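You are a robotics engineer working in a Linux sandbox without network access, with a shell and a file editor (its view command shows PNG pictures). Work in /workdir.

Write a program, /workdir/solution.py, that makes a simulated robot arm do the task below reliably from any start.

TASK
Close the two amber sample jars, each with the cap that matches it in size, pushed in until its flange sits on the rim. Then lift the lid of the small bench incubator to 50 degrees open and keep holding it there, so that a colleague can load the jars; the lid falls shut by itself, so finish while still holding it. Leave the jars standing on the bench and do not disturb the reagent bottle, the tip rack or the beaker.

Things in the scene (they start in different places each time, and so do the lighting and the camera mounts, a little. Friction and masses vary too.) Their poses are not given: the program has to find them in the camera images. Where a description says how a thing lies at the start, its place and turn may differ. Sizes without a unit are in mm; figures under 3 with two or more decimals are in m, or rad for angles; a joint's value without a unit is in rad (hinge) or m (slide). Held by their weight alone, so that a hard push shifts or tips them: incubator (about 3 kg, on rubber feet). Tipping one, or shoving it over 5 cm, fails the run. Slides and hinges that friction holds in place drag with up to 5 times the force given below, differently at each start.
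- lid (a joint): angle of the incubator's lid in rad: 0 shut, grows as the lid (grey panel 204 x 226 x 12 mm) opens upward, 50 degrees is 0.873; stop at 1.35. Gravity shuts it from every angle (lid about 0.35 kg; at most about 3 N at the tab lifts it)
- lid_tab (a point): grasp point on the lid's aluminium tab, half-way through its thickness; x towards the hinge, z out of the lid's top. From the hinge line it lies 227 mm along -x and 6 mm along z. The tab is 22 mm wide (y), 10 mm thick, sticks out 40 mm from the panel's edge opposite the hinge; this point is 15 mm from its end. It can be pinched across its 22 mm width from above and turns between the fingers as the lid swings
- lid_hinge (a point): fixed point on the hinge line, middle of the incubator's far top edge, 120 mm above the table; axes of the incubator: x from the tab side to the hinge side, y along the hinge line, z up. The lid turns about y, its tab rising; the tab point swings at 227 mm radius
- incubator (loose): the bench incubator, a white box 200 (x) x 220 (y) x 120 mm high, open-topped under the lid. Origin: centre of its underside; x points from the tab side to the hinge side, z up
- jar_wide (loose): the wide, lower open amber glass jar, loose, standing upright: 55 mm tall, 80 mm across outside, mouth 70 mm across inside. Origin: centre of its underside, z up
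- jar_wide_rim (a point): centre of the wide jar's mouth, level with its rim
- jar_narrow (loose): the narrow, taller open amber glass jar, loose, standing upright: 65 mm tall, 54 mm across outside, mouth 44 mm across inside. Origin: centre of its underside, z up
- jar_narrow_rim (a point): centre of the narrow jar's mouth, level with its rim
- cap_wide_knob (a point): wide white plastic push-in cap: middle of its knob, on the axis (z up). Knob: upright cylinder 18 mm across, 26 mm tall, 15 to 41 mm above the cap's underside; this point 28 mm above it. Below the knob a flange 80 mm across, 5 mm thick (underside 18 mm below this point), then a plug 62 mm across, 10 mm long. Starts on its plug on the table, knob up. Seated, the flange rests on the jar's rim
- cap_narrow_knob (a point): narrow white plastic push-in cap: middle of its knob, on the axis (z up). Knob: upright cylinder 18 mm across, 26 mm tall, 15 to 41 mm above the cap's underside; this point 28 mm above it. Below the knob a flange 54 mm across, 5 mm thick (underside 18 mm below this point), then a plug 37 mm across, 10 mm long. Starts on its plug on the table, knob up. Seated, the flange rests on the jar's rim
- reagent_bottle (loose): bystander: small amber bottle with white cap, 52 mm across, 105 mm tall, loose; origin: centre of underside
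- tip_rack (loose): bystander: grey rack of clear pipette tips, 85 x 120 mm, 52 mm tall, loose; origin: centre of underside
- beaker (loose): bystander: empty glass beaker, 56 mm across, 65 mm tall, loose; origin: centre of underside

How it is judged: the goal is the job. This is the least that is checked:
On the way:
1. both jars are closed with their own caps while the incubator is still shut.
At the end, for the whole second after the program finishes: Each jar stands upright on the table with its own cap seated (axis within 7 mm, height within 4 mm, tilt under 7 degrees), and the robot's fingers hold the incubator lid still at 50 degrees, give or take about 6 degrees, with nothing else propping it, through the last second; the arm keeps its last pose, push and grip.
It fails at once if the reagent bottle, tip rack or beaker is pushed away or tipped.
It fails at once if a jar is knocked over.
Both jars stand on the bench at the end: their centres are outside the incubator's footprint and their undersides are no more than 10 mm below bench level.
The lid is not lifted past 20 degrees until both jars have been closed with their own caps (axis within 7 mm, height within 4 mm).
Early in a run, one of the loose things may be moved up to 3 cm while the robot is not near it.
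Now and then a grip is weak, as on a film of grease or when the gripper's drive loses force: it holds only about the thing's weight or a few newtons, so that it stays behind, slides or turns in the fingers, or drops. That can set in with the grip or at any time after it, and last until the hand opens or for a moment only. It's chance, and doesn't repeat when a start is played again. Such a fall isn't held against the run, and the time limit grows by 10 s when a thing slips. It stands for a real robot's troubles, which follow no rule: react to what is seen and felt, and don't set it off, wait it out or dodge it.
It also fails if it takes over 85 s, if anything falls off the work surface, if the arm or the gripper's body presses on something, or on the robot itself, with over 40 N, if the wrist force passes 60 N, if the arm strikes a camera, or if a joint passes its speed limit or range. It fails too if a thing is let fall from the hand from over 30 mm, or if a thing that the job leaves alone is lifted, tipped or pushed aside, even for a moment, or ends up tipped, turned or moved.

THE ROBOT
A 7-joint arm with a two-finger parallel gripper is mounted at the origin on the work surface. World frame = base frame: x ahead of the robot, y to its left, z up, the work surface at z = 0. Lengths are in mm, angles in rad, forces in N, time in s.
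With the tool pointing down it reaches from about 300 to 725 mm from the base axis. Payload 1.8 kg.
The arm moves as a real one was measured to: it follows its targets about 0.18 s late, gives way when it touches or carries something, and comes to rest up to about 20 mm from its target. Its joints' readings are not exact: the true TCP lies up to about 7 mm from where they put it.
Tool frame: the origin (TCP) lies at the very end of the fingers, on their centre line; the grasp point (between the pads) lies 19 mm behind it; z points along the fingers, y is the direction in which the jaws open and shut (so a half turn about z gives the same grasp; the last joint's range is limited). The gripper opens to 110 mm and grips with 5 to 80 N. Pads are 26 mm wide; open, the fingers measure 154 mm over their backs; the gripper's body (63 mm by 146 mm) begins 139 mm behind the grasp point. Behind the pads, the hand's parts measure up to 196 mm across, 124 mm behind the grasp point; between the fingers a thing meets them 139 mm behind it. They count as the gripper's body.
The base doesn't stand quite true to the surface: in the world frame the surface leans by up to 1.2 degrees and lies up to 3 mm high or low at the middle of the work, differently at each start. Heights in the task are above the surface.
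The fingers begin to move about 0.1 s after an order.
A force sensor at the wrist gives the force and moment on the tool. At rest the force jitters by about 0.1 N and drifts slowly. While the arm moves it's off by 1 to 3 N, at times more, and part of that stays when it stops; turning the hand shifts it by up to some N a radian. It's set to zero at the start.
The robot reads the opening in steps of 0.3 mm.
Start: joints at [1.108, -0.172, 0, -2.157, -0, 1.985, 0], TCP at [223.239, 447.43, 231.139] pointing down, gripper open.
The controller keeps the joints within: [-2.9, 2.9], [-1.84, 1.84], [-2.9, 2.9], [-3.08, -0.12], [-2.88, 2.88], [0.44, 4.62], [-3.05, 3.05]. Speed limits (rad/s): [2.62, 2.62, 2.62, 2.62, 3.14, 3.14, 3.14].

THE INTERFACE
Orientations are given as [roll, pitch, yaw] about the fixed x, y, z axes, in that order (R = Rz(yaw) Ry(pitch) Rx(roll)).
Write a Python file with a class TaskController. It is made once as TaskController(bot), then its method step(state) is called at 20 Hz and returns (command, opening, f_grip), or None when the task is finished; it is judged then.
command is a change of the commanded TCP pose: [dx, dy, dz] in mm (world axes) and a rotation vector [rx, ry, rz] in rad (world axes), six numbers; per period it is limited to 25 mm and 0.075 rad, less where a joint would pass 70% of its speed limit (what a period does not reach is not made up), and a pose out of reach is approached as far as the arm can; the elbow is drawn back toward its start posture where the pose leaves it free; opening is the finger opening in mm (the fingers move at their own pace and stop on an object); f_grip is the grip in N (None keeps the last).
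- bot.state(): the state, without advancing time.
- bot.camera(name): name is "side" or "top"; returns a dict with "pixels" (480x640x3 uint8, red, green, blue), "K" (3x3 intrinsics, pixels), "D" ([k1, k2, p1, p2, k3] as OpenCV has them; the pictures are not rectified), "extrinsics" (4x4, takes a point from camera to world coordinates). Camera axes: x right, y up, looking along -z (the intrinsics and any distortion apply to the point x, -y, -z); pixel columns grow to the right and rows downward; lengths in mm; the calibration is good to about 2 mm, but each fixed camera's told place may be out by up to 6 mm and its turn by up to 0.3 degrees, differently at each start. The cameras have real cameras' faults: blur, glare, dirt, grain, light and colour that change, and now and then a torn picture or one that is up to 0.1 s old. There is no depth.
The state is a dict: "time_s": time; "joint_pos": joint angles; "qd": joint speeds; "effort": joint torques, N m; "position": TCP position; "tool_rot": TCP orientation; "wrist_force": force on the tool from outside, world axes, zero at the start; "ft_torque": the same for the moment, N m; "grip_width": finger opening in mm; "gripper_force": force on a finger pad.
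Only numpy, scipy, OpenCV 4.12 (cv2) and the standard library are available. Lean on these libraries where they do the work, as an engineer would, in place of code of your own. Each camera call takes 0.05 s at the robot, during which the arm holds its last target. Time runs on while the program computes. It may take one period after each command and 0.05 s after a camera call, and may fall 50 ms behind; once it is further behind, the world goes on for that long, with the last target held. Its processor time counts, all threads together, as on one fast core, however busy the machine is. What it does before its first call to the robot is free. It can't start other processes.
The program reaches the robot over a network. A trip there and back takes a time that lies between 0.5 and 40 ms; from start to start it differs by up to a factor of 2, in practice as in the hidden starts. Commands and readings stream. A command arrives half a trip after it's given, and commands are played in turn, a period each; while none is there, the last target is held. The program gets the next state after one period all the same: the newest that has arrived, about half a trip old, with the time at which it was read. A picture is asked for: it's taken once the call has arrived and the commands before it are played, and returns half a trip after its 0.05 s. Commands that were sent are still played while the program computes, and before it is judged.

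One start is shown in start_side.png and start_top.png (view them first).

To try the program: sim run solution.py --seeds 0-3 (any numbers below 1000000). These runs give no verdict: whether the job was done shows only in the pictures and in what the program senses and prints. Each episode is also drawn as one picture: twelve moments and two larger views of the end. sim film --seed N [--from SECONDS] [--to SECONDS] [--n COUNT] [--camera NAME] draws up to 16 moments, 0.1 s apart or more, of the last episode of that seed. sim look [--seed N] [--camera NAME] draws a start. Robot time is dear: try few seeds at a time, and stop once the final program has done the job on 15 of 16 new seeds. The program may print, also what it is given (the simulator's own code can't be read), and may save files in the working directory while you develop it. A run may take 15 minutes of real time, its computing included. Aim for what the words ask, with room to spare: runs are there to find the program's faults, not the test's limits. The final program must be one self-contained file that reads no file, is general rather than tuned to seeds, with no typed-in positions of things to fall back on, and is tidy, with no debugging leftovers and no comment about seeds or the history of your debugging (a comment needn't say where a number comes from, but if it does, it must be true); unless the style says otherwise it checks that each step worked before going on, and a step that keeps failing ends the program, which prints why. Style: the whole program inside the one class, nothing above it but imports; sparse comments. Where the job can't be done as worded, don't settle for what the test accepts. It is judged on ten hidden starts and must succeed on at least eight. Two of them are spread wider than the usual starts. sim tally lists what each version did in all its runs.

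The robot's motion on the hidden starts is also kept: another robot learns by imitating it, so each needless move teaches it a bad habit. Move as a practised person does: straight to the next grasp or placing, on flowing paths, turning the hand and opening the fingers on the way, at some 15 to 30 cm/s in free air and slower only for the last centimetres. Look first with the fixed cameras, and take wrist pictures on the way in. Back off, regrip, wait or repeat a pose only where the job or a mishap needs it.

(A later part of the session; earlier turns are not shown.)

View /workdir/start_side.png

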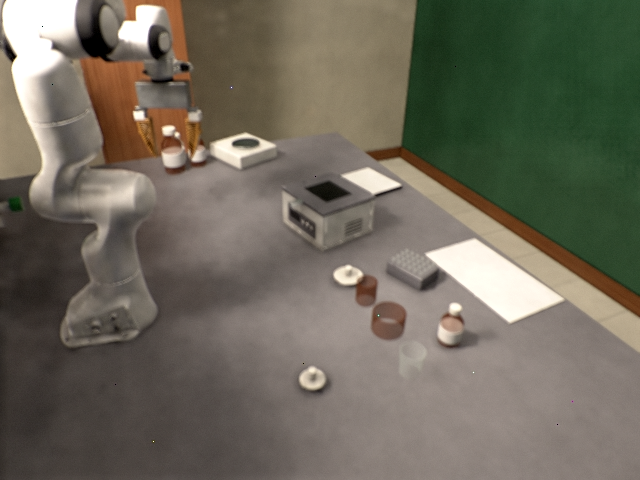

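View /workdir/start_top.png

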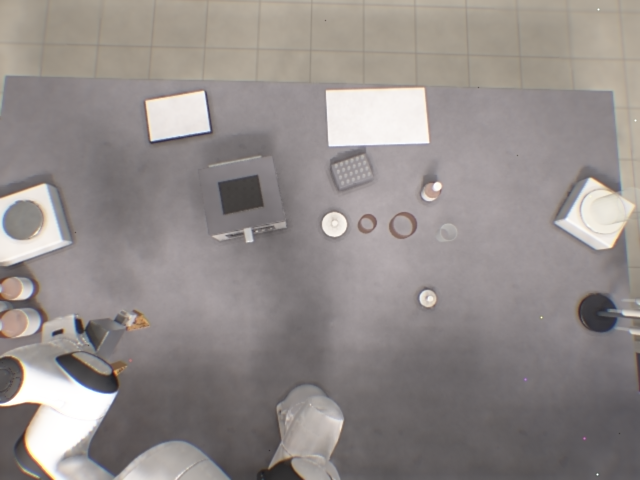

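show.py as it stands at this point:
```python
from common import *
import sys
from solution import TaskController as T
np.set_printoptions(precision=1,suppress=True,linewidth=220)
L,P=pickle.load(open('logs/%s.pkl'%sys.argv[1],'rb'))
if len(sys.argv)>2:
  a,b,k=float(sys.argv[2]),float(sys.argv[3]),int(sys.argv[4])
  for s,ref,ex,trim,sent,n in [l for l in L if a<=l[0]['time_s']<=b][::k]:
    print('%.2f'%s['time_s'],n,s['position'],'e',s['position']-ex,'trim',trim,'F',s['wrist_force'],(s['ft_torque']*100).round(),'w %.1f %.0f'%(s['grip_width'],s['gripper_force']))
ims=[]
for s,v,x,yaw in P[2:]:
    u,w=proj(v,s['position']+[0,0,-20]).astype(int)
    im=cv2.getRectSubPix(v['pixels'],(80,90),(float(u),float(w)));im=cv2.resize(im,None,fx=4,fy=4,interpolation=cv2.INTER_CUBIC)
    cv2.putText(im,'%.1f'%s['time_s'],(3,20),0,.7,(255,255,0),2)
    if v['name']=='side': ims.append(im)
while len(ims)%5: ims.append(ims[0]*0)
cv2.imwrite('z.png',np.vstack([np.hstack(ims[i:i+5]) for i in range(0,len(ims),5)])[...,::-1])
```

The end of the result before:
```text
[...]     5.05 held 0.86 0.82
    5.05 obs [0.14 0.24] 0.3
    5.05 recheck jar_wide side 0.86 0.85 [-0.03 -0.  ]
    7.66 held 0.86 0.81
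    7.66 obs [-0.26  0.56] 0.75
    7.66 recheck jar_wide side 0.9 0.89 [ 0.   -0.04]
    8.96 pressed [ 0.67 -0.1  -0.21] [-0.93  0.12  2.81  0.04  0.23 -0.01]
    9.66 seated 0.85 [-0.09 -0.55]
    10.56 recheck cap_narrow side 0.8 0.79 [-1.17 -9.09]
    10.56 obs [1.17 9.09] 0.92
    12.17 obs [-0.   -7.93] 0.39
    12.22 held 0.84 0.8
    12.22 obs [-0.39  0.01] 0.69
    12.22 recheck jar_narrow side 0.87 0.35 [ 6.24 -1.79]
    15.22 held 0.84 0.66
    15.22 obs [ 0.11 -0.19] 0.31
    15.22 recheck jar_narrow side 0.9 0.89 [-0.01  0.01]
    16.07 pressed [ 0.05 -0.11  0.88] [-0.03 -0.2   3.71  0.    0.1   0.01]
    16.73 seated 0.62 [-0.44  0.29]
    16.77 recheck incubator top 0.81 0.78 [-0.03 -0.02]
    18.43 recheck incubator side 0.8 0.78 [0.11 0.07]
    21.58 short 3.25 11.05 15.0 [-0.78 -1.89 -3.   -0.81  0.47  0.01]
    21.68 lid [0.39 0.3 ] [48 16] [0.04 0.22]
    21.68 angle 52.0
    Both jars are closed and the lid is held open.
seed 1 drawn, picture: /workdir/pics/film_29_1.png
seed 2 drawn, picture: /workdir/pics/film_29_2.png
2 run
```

```bash
cd /workdir; python3 show.py 20224952 3.5 18.5 3; python3 -c "
import cv2;a=cv2.imread('z.png');cv2.imwrite('z2.png',a[:1080])"; python3 show.py 20225103
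```

View /workdir/z2.png

View /workdir/z.png

```text
3.50 close_jar.pick.travel.play [437.8 -61.  157.7] e [ 0.6 -0.6  0.1] trim [ 2.1 -3.3  0.4] F [-0.8 -0.1 -0.5] [-11.  -1.   0.] w 42.1 0
3.65 close_jar.pick.travel.play [453.  -98.7 152.2] e [-0.9  1.1  0.1] trim [ 2.1 -3.4  0.4] F [ 0.3  0.1 -2.2] [-6.  1.  1.] w 42.1 0
3.80 close_jar.pick.travel.play [ 468.7 -134.4  147.6] e [-0.7  1.7  0.7] trim [ 2.3 -3.7  0.3] F [ 1.4 -0.3  0.1] [-6.  1.  1.] w 42.1 0
3.95 close_jar.pick.travel.play [ 483.3 -168.5  143.2] e [0.1 0.2 0.9] trim [ 2.3 -3.8  0.1] F [-2.  -0.6 -3.2] [-6. -2.  0.] w 42.1 0
4.10 close_jar.pick.travel.play [ 495.7 -199.8  138.5] e [ 0.4 -2.6  0.2] trim [ 2.3 -3.5  0.1] F [-0.4 -0.2 -0.1] [-10.  -0.   1.] w 42.1 0
4.25 close_jar.pick.travel.play [ 506.6 -225.2  134.4] e [ 1.2 -4.3 -0.5] trim [ 2.1 -2.8  0.1] F [ 0.4 -1.6 -0.5] [-10.  -4.   0.] w 42.1 0
4.45 close_jar.pick.descend.play [ 516.2 -247.   130.2] e [ 0.7 -2.2 -1.4] trim [ 1.9 -2.3  0.3] F [ 0.  -0.2  0.5] [-6. -2. -0.] w 42.1 0
4.60 close_jar.pick.descend.play [ 520.7 -257.   128.2] e [ 1.6 -3.9 -1.4] trim [ 1.7 -1.6  0.6] F [ 0.7 -0.6  1.1] [-7. -1. -0.] w 42.1 0
4.75 close_jar.pick.descend.play [ 522.  -260.7  121.7] e [-0.4  0.2  1.7] trim [ 1.6 -1.4  0.5] F [0.2 0.2 1.3] [-3.  3.  1.] w 42.1 0
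4.90 close_jar.pick.descend [ 524.9 -262.6  103.1] e [1.3 1.2 3.4] trim [ 1.5 -1.5 -0.1] F [0.2 0.2 1.1] [-5. -4.  1.] w 42.1 0
5.05 close_jar.pick.descend [ 523.8 -263.1   73. ] e [-0.1  1.4 -0.5] trim [ 1.4 -1.8 -0.3] F [-1.4 -0.3 -0.4] [-3. -0.  2.] w 42.1 0
5.20 close_jar.pick.descend [ 521.6 -263.7   44.6] e [-2.4  0.9 -4.2] trim [ 1.7 -2.   0.3] F [-0.6  0.2 -0.7] [-4.  2. -0.] w 42.1 0
5.35 close_jar.pick.descend [ 521.5 -264.2   28.2] e [-2.5  0.4 -4.4] trim [ 2.1 -2.1  1.1] F [-0.3 -1.  -0.8] [-5.  1.  0.] w 42.1 0
5.50 close_jar.pick.grip [ 523.  -264.1   23.3] e [-0.9  0.6 -1.1] trim [ 2.3 -2.1  1.5] F [-0.1 -0.2 -0.1] [-4. -0.  1.] w 42.1 0
5.65 close_jar.pick.grip [ 524.4 -263.7   22. ] e [0.4 0.9 1.1] trim [ 2.3 -2.1  1.5] F [ 0.4 -0.  -0.7] [-15. -13.   1.] w 33.0 1
5.80 close_jar.pick.grip [ 525.1 -263.6   21.5] e [1.1 1.  1.6] trim [ 2.3 -2.1  1.5] F [-1.1  0.6  5.2] [15. 39.  1.] w 15.1 25
6.01 close_jar.travel.play [ 525.1 -263.6   21.6] e [1.2 1.  1.7] trim [ 2.1 -2.3  1.2] F [-0.6  0.2  2.2] [-0. 17.  0.] w 15.1 25
6.16 close_jar.travel.play [ 525.1 -263.8   22.6] e [ 1.1  0.9 -2.1] trim [ 1.9 -2.5  1.2] F [ 0.1  0.2 -2. ] [-6.  2.  1.] w 15.1 25
6.31 close_jar.travel.play [ 524.2 -263.    33.7] e [ 0.2  1.6 -7.6] trim [ 1.8 -2.7  2.3] F [-0.2  0.1 -3.3] [-5.  6. -0.] w 15.1 25
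6.46 close_jar.travel.play [ 525.9 -262.7   62.8] e [ 1.9  2.  -5.7] trim [ 1.6 -3.1  3.6] F [ 0.4 -0.1 -2.8] [-6.  1.  0.] w 15.1 25
6.61 close_jar.travel.play [ 527.8 -263.4  100.6] e [3.1 1.3 0.7] trim [ 1.1 -3.4  3.9] F [-0.9  0.3 -1.6] [-7.  6.  1.] w 15.1 25
6.76 close_jar.travel.play [ 533.2 -264.8  131.6] e [-0.6  0.5  4.5] trim [ 0.9 -3.5  3.2] F [-1.1 -0.1  1.2] [-4. 23.  1.] w 15.1 25
6.91 close_jar.travel.play [ 552.2 -266.8  148.7] e [-3.5 -0.1  5.6] trim [ 1.4 -3.5  2.3] F [-2.6  0.2 -0.4] [-3. 22.  1.] w 15.1 25
7.06 close_jar.settle.play [ 584.5 -270.9  151.4] e [-1.8 -2.2  3.4] trim [ 1.9 -3.3  1.5] F [-0.  -0.4 -0.9] [-6.  4. -0.] w 15.1 25
7.21 close_jar.settle.play [ 618.6 -272.9  147.6] e [ 1.9 -2.3 -0.7] trim [ 1.8 -2.8  1.4] F [ 0.2  0.1 -1.7] [ -5. -12.   1.] w 15.1 25
7.36 close_jar.settle.play [ 642.7 -273.3  138.6] e [ 4.4 -1.3 -1.4] trim [ 1.1 -2.5  1.6] F [ 0.3 -0.2  1. ] [ -8. -33.  -1.] w 15.1 25
7.51 close_jar.settle.play [ 648.1 -272.7  120.7] e [ 1.2 -0.2 -1.2] trim [ 0.7 -2.5  1.8] F [ 0.2 -0.8  0.1] [-0. -1. -0.] w 15.1 25
7.66 close_jar.settle [ 648.  -274.2  100.6] e [-1.  -1.6 -1.9] trim [ 0.7 -2.3  2.1] F [-0.8 -1.2 -0.8] [-8. -2. -0.] w 15.1 25
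7.81 close_jar.settle [ 646.  -273.4   87.8] e [-3.4 -0.7 -4. ] trim [ 1.2 -2.   2.7] F [-0.6  0.3 -1.2] [-6.  3.  1.] w 15.1 25
7.96 close_jar.settle [ 647.4 -271.2   86.6] e [-2.1  1.5 -2.2] trim [ 1.7 -2.2  3.2] F [ 0.3  0.4 -0.7] [-3.  3. -1.] w 15.1 25
8.11 close_jar.settle [ 650.2 -270.3   88.4] e [0.7 2.4 0.3] trim [ 1.7 -2.6  3.3] F [ 0.2  0.4 -0.3] [-5. -3. -0.] w 15.1 25
8.31 close_jar.seat.settle.play [ 650.2 -271.5   88.4] e [0.7 1.1 0.4] trim [ 1.6 -2.9  3.2] F [-0.3  0.2 -0.4] [-7.  1. -0.] w 15.1 25
8.46 close_jar.seat.settle.play [ 649.2 -272.4   86.8] e [-0.4  0.4 -0.1] trim [ 1.6 -3.   3.2] F [-0.1  0.1 -0.9] [-6.  4.  1.] w 15.1 25
8.61 close_jar.seat.settle [ 649.6 -272.6   83.9] e [-0.3  0.4 -0.4] trim [ 1.6 -3.   3.2] F [-0.   0.6 -1.1] [-7.  1.  0.] w 15.1 25
8.76 close_jar.seat.press [ 650.1 -272.3   81.5] e [-0.1  1.  -1.1] trim [ 1.6 -3.2  3.3] F [ 0.3  0.1 -1. ] [-5.  1. -0.] w 15.1 25
8.91 close_jar.seat.press [ 650.2 -272.3   81.1] e [-0.   1.  -0.7] trim [ 1.7 -3.4  3.3] F [-0.3  0.1 -0.8] [-5.  2.  0.] w 15.1 25
9.06 close_jar.seat.press [ 650.4 -272.8   80. ] e [0.2 0.5 0.5] trim [ 1.6 -3.5  3.3] F [ 0.5 -0.1 -0.6] [-6.  1.  1.] w 15.1 25
9.21 close_jar.seat.press [ 650.5 -273.4   75.1] e [ 0.3 -0.   0.6] trim [ 1.6 -3.5  3.3] F [0.3 0.1 0.3] [-7.  0.  1.] w 15.1 25
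9.36 close_jar.seat.press [ 649.5 -273.1   67.8] e [-0.7  0.3 -0.5] trim [ 1.6 -3.5  3.3] F [-0.2 -0.5 -0.8] [-6.  2.  0.] w 15.1 25
9.51 close_jar.seat.press.pause [ 650.1 -273.1   65.2] e [-0.2  0.2  1.9] trim [ 1.7 -3.6  3.3] F [-0.8  0.3  3.1] [ 4. 32.  0.] w 15.1 25
9.66 close_jar.release [ 650.3 -273.2   65.2] e [0.1 0.1 4.6] trim [ 1.7 -3.6  3.3] F [-0.7  0.3  3.4] [ 3. 29. -0.] w 15.1 25
9.81 close_jar.play [ 650.4 -273.1   65.1] e [0.2 0.2 3.3] trim [ 1.7 -3.6  2.9] F [ 0.  -0.1  0.5] [-5.  3.  0.] w 35.5 0
9.96 close_jar.play [ 650.8 -272.7   65.5] e [ 0.6  0.4 -1.2] trim [ 1.6 -3.7  2.8] F [-0.4  0.1 -1. ] [-5.  3.  0.] w 41.8 0
10.11 close_jar.play [ 651.8 -273.    74.5] e [ 1.5  0.2 -5.4] trim [ 1.4 -3.7  3.6] F [ 0.4  0.1 -1. ] [-7.  2.  1.] w 42.1 0
10.31 close_jar.pick.travel.play [ 652.8 -273.3  108.4] e [ 2.5 -0.2 -0.7] trim [ 1.  -3.7  4.2] F [ 2.1 -1.4  0.5] [-6.  0.  1.] w 42.1 0
10.46 close_jar.pick.travel.play [ 652.9 -273.4  131.9] e [ 3.  -0.8  9.4] trim [ 0.5 -3.6  2.9] F [ 0.7 -0.4  2.1] [-9. -0.  0.] w 42.1 0
10.61 close_jar.pick.travel.play [ 649.5 -268.6  137.6] e [ 3.  -2.8  4.3] trim [-0.1 -3.2  1.7] F [ 1.7 -1.4  0.5] [-21.  -6.  -1.] w 42.1 0
10.76 close_jar.pick.travel.play [ 639.4 -251.2  131.7] e [ 1.8 -2.6 -3.8] trim [-0.4 -2.7  2. ] F [-0.2 -0.  -1.6] [-19.  -6.  -0.] w 42.1 0
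10.91 close_jar.pick.travel.play [ 625.3 -221.9  130.6] e [ 1.4 -0.2 -4.2] trim [-0.7 -2.5  2.9] F [0.9 0.3 0.7] [-14.  -3.   0.] w 42.1 0
11.06 close_jar.pick.travel.play [ 608.1 -186.6  134.6] e [1.1 2.3 1.3] trim [-0.9 -2.8  3. ] F [-2.3  0.   1.6] [-5. -1. -1.] w 42.1 0
11.21 close_jar.pick.travel.play [ 589.3 -152.2  135.5] e [-0.4  3.   3.9] trim [-1.  -3.3  2.4] F [-0.1  0.6  1.4] [-1.  2. -0.] w 42.1 0
11.41 close_jar.pick.descend.play [ 567.4 -116.2  129.8] e [-6.2  7.5  0.1] trim [-0.3 -4.2  2.1] F [ 0.2  1.6 -1.8] [10. 10.  0.] w 42.1 0
11.56 close_jar.pick.descend.play [ 559.4 -103.   124.4] e [-4.2  1.5  0.6] trim [ 0.7 -4.9  2.1] F [-0.7  0.4  1.1] [4. 6. 0.] w 42.1 0
11.71 close_jar.pick.descend.play [556.7 -97.6 110.4] e [-2.  -2.8  3.4] trim [ 1.1 -4.6  1.7] F [-0.4 -0.9  0.9] [-1.  5. -0.] w 42.1 0
11.86 close_jar.pick.descend [556.4 -94.6  84.7] e [-0.9 -2.4  2.6] trim [ 1.4 -4.1  1.1] F [-1.   0.4  1.6] [-4.  1. -0.] w 42.1 0
12.01 close_jar.pick.descend [556.2 -92.   54.3] e [-0.8 -0.4 -1.7] trim [ 1.5 -3.9  1.1] F [ 2.2 -1.4 -0.9] [-2.  1.  1.] w 42.1 0
12.16 close_jar.pick.descend [555.5 -91.3  32.1] e [-1.4  0.1 -4.5] trim [ 1.7 -4.   1.8] F [ 0.3  0.4 -1.9] [-5.  1. -1.] w 42.1 0
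12.31 close_jar.pick.descend [556.2 -91.3  24. ] e [-0.7  0.2 -2.1] trim [ 1.9 -4.   2.4] F [ 0.4 -0.  -0.3] [-5. -1.  0.] w 42.1 0
12.46 close_jar.pick.grip [557.4 -91.4  22.6] e [0.4 0.  1.3] trim [ 1.9 -4.   2.4] F [0.  0.2 0.5] [-4. -1.  1.] w 42.1 0
12.61 close_jar.pick.grip [557.6 -91.4  21.9] e [0.6 0.  2.1] trim [ 1.9 -4.   2.4] F [-0.4  0.4  3.2] [-2. 18.  1.] w 15.1 25
12.87 close_jar.travel.play [557.6 -91.4  21.9] e [0.7 0.  2.3] trim [ 1.9 -4.   2.1] F [-0.7  0.5  2.8] [ 1. 23.  1.] w 15.1 25
13.02 close_jar.travel.play [557.7 -91.5  22.1] e [0.7 0.  0.4] trim [ 1.7 -4.   1.8] F [-0.1  0.1 -0.2] [-5.  0.  0.] w 15.1 25
13.17 close_jar.travel.play [557.3 -91.6  28.3] e [ 0.4 -0.1 -5.8] trim [ 1.6 -4.   2.5] F [-0.2  1.  -1.1] [-3.  3. -0.] w 15.1 25
13.32 close_jar.travel.play [557.7 -92.3  52.6] e [ 0.8 -0.9 -5.7] trim [ 1.5 -3.9  3.7] F [ 1.5  1.6 -2. ] [-3.  1. -1.] w 15.1 25
13.47 close_jar.travel.play [559.7 -93.1  89.5] e [ 2.6 -1.7  0.3] trim [ 1.1 -3.6  4. ] F [-0.6 -1.6  0.2] [-4. -1. -0.] w 15.1 25
13.62 close_jar.travel.play [561.3 -92.1 123.2] e [ 1.1 -3.5  4.6] trim [ 0.8 -3.1  3.4] F [-1.1 -1.4  0.7] [-14.  11.   1.] w 15.1 25
13.77 close_jar.travel.play [569.7 -82.3 143.4] e [-1.4 -3.6  4.5] trim [ 0.9 -2.4  2.5] F [ 0.2 -1.2  0.8] [-15.  13.  -1.] w 15.1 25
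13.92 close_jar.travel.play [588.1 -62.7 149.4] e [-2.3 -1.4  2.6] trim [ 1.3 -2.   1.9] F [-1.1 -0.7  0.8] [-11.  12.   0.] w 15.1 25
14.07 close_jar.travel.play [614.6 -37.9 148.1] e [-0.8  0.7 -0.5] trim [ 1.6 -2.   1.8] F [-0.3 -1.2 -0.1] [-5.  4. -1.] w 15.1 25
14.22 close_jar.travel.play [643.5 -13.1 147.5] e [ 0.7  0.8 -1.4] trim [ 1.5 -2.2  2. ] F [-0.4 -0.8  0.7] [-3. -3. -1.] w 15.1 25
14.37 close_jar.settle.play [669.7   9.6 148.5] e [ 1.6  0.7 -0.4] trim [ 1.3 -2.3  2.2] F [0.1 0.2 0.5] [-0. -7.  0.] w 15.1 25
14.52 close_jar.settle.play [689.7  27.9 147.9] e [2.2 1.4 1.4] trim [ 0.9 -2.5  2.1] F [-0.   1.7  0.5] [ 4. -8.  0.] w 15.1 25
14.67 close_jar.settle.play [699.1  37.8 137. ] e [0.8 1.5 2. ] trim [ 0.6 -2.8  1.7] F [1.2 0.9 0.8] [ 6. -5. -0.] w 15.1 25
14.82 close_jar.settle.play [701.8  39.1 116.9] e [-0.  -0.2 -0.3] trim [ 0.6 -2.9  1.6] F [ 0.6 -0.2 -0.6] [-7. -8. -0.] w 15.1 25
14.97 close_jar.settle [701.2  39.7  99.4] e [-1.4 -0.2 -4.6] trim [ 0.8 -2.8  2.2] F [-0.1 -0.5 -1.3] [-5. -1. -2.] w 15.1 25
15.28 close_jar.seat.settle.play [702.7  40.7  97.7] e [-0.1  0.7 -1. ] trim [ 1.  -2.9  2.8] F [-0.2  0.6 -0.6] [-3. -0.  2.] w 15.1 25
15.43 close_jar.seat.settle.play [704.1  40.2  99.1] e [1.4 0.4 0.8] trim [ 0.8 -2.9  2.7] F [ 0.1 -0.1  0.1] [-3.  3.  0.] w 15.1 25
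15.57 close_jar.seat.settle.play [703.2  37.6  96.7] e [1.  0.1 0.2] trim [ 0.6 -3.   2.6] F [-0.3  0.4 -0.4] [-1. -2. -0.] w 15.1 25
15.72 close_jar.seat.settle [701.   32.6  91.8] e [-0.2 -1.3 -2.3] trim [ 0.6 -2.8  2.9] F [-0.2  0.1 -1.2] [-7.  0.  1.] w 15.1 25
15.88 close_jar.seat.press [699.9  29.8  90.3] e [-0.9 -2.4 -2.6] trim [ 0.7 -2.5  3.2] F [-0.2 -0.4 -0.7] [-10.   2.   0.] w 15.1 25
16.02 close_jar.seat.press [700.3  29.9  91.5] e [-0.4 -1.8 -0.9] trim [ 0.8 -2.1  3.2] F [-0.2 -0.   0.2] [-5. -3. -0.] w 15.1 25
16.18 close_jar.seat.press [700.3  30.   90.7] e [-0.4 -1.6  0.6] trim [ 0.9 -1.8  3.2] F [-0.4  0.3  0.2] [-5. -2.  0.] w 15.1 25
16.32 close_jar.seat.press [699.8  30.9  86.2] e [-0.9 -0.7  1.1] trim [ 1.  -1.6  3.2] F [0.3 0.5 0. ] [-4.  0.  0.] w 15.1 25
16.48 close_jar.seat [701.6  32.1  85.1] e [0.9 0.5 5.9] trim [ 1.  -1.6  3.2] F [-0.5 -0.1  4.4] [-18.  22.  -1.] w 15.1 25
16.62 close_jar.seat [701.7  31.9  85.1] e [1.  0.3 8.8] trim [ 1.  -1.6  3.2] F [-1.   0.2  5. ] [ 1. 42.  1.] w 15.1 25
16.77 close_jar.seat.play [701.7  31.9  85.1] e [1.  0.4 9.5] trim [ 0.9 -1.7  2.1] F [-0.8  0.1  5.2] [-0. 36. -0.] w 15.1 25
16.93 close_jar.seat.settle.play [701.8  32.1  85. ] e [1.  0.5 7.4] trim [ 0.7 -1.7  0.6] F [-0.8  0.1  6.3] [-2. 41.  1.] w 15.1 25
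17.07 close_jar.seat.settle.play [702.   31.9  85.4] e [0.6 0.  0.4] trim [ 0.5 -1.8  0.1] F [-0.  -0.  -0.5] [-4. -0. -0.] w 15.1 25
17.23 close_jar.seat.settle.play [701.3  31.6  86.3] e [-1.4 -0.7 -3.7] trim [ 0.7 -1.7  0.6] F [-0.1  0.3 -1.3] [-4.  3.  2.] w 15.1 25
17.38 close_jar.seat.settle [702.5  32.1  89.7] e [-1.8 -0.7 -2.1] trim [ 1.  -1.5  1.1] F [-0.1 -0.5 -1. ] [-3.  3. -0.] w 15.1 25
17.52 close_jar.seat.settle [705.5  33.   92.1] e [ 0.3 -0.1 -0.2] trim [ 1.1 -1.5  1.2] F [ 0.5  0.1 -0.2] [-2. -2. -1.] w 15.1 25
17.68 close_jar.seat.press [706.1  33.2  91.5] e [ 0.7  0.  -0.9] trim [ 1.  -1.5  1.2] F [-0.2  0.1 -0.5] [-2.  5.  1.] w 15.1 25
17.82 close_jar.seat.press [705.5  33.2  89.9] e [ 0.1 -0.  -1.3] trim [ 0.9 -1.5  1.2] F [ 0.4  0.4 -0.1] [-2. -2. -0.] w 15.1 25
17.98 close_jar.seat.press [704.7  33.3  85.8] e [-0.7  0.1 -1.3] trim [ 1.  -1.5  1.2] F [-0.   0.2 -0. ] [-3. -0.  1.] w 15.1 25
18.12 close_jar.seat.press.pause [706.3  34.   85. ] e [0.8 0.8 4. ] trim [ 1.  -1.5  1.2] F [-0.4  0.1  5.8] [-3. 30. -0.] w 15.1 25
18.27 close_jar.seat [706.5  34.1  85. ] e [1.  0.9 8.1] trim [ 1.  -1.5  1.2] F [-0.6  0.   5.8] [ 2. 43. -1.] w 15.1 25
18.43 close_jar.seat.play [706.5  34.1  85. ] e [1.1 0.9 9.2] trim [ 1.  -1.6  0.7] F [-0.9  0.1  6.3] [ 2. 43.  0.] w 15.1 25
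```

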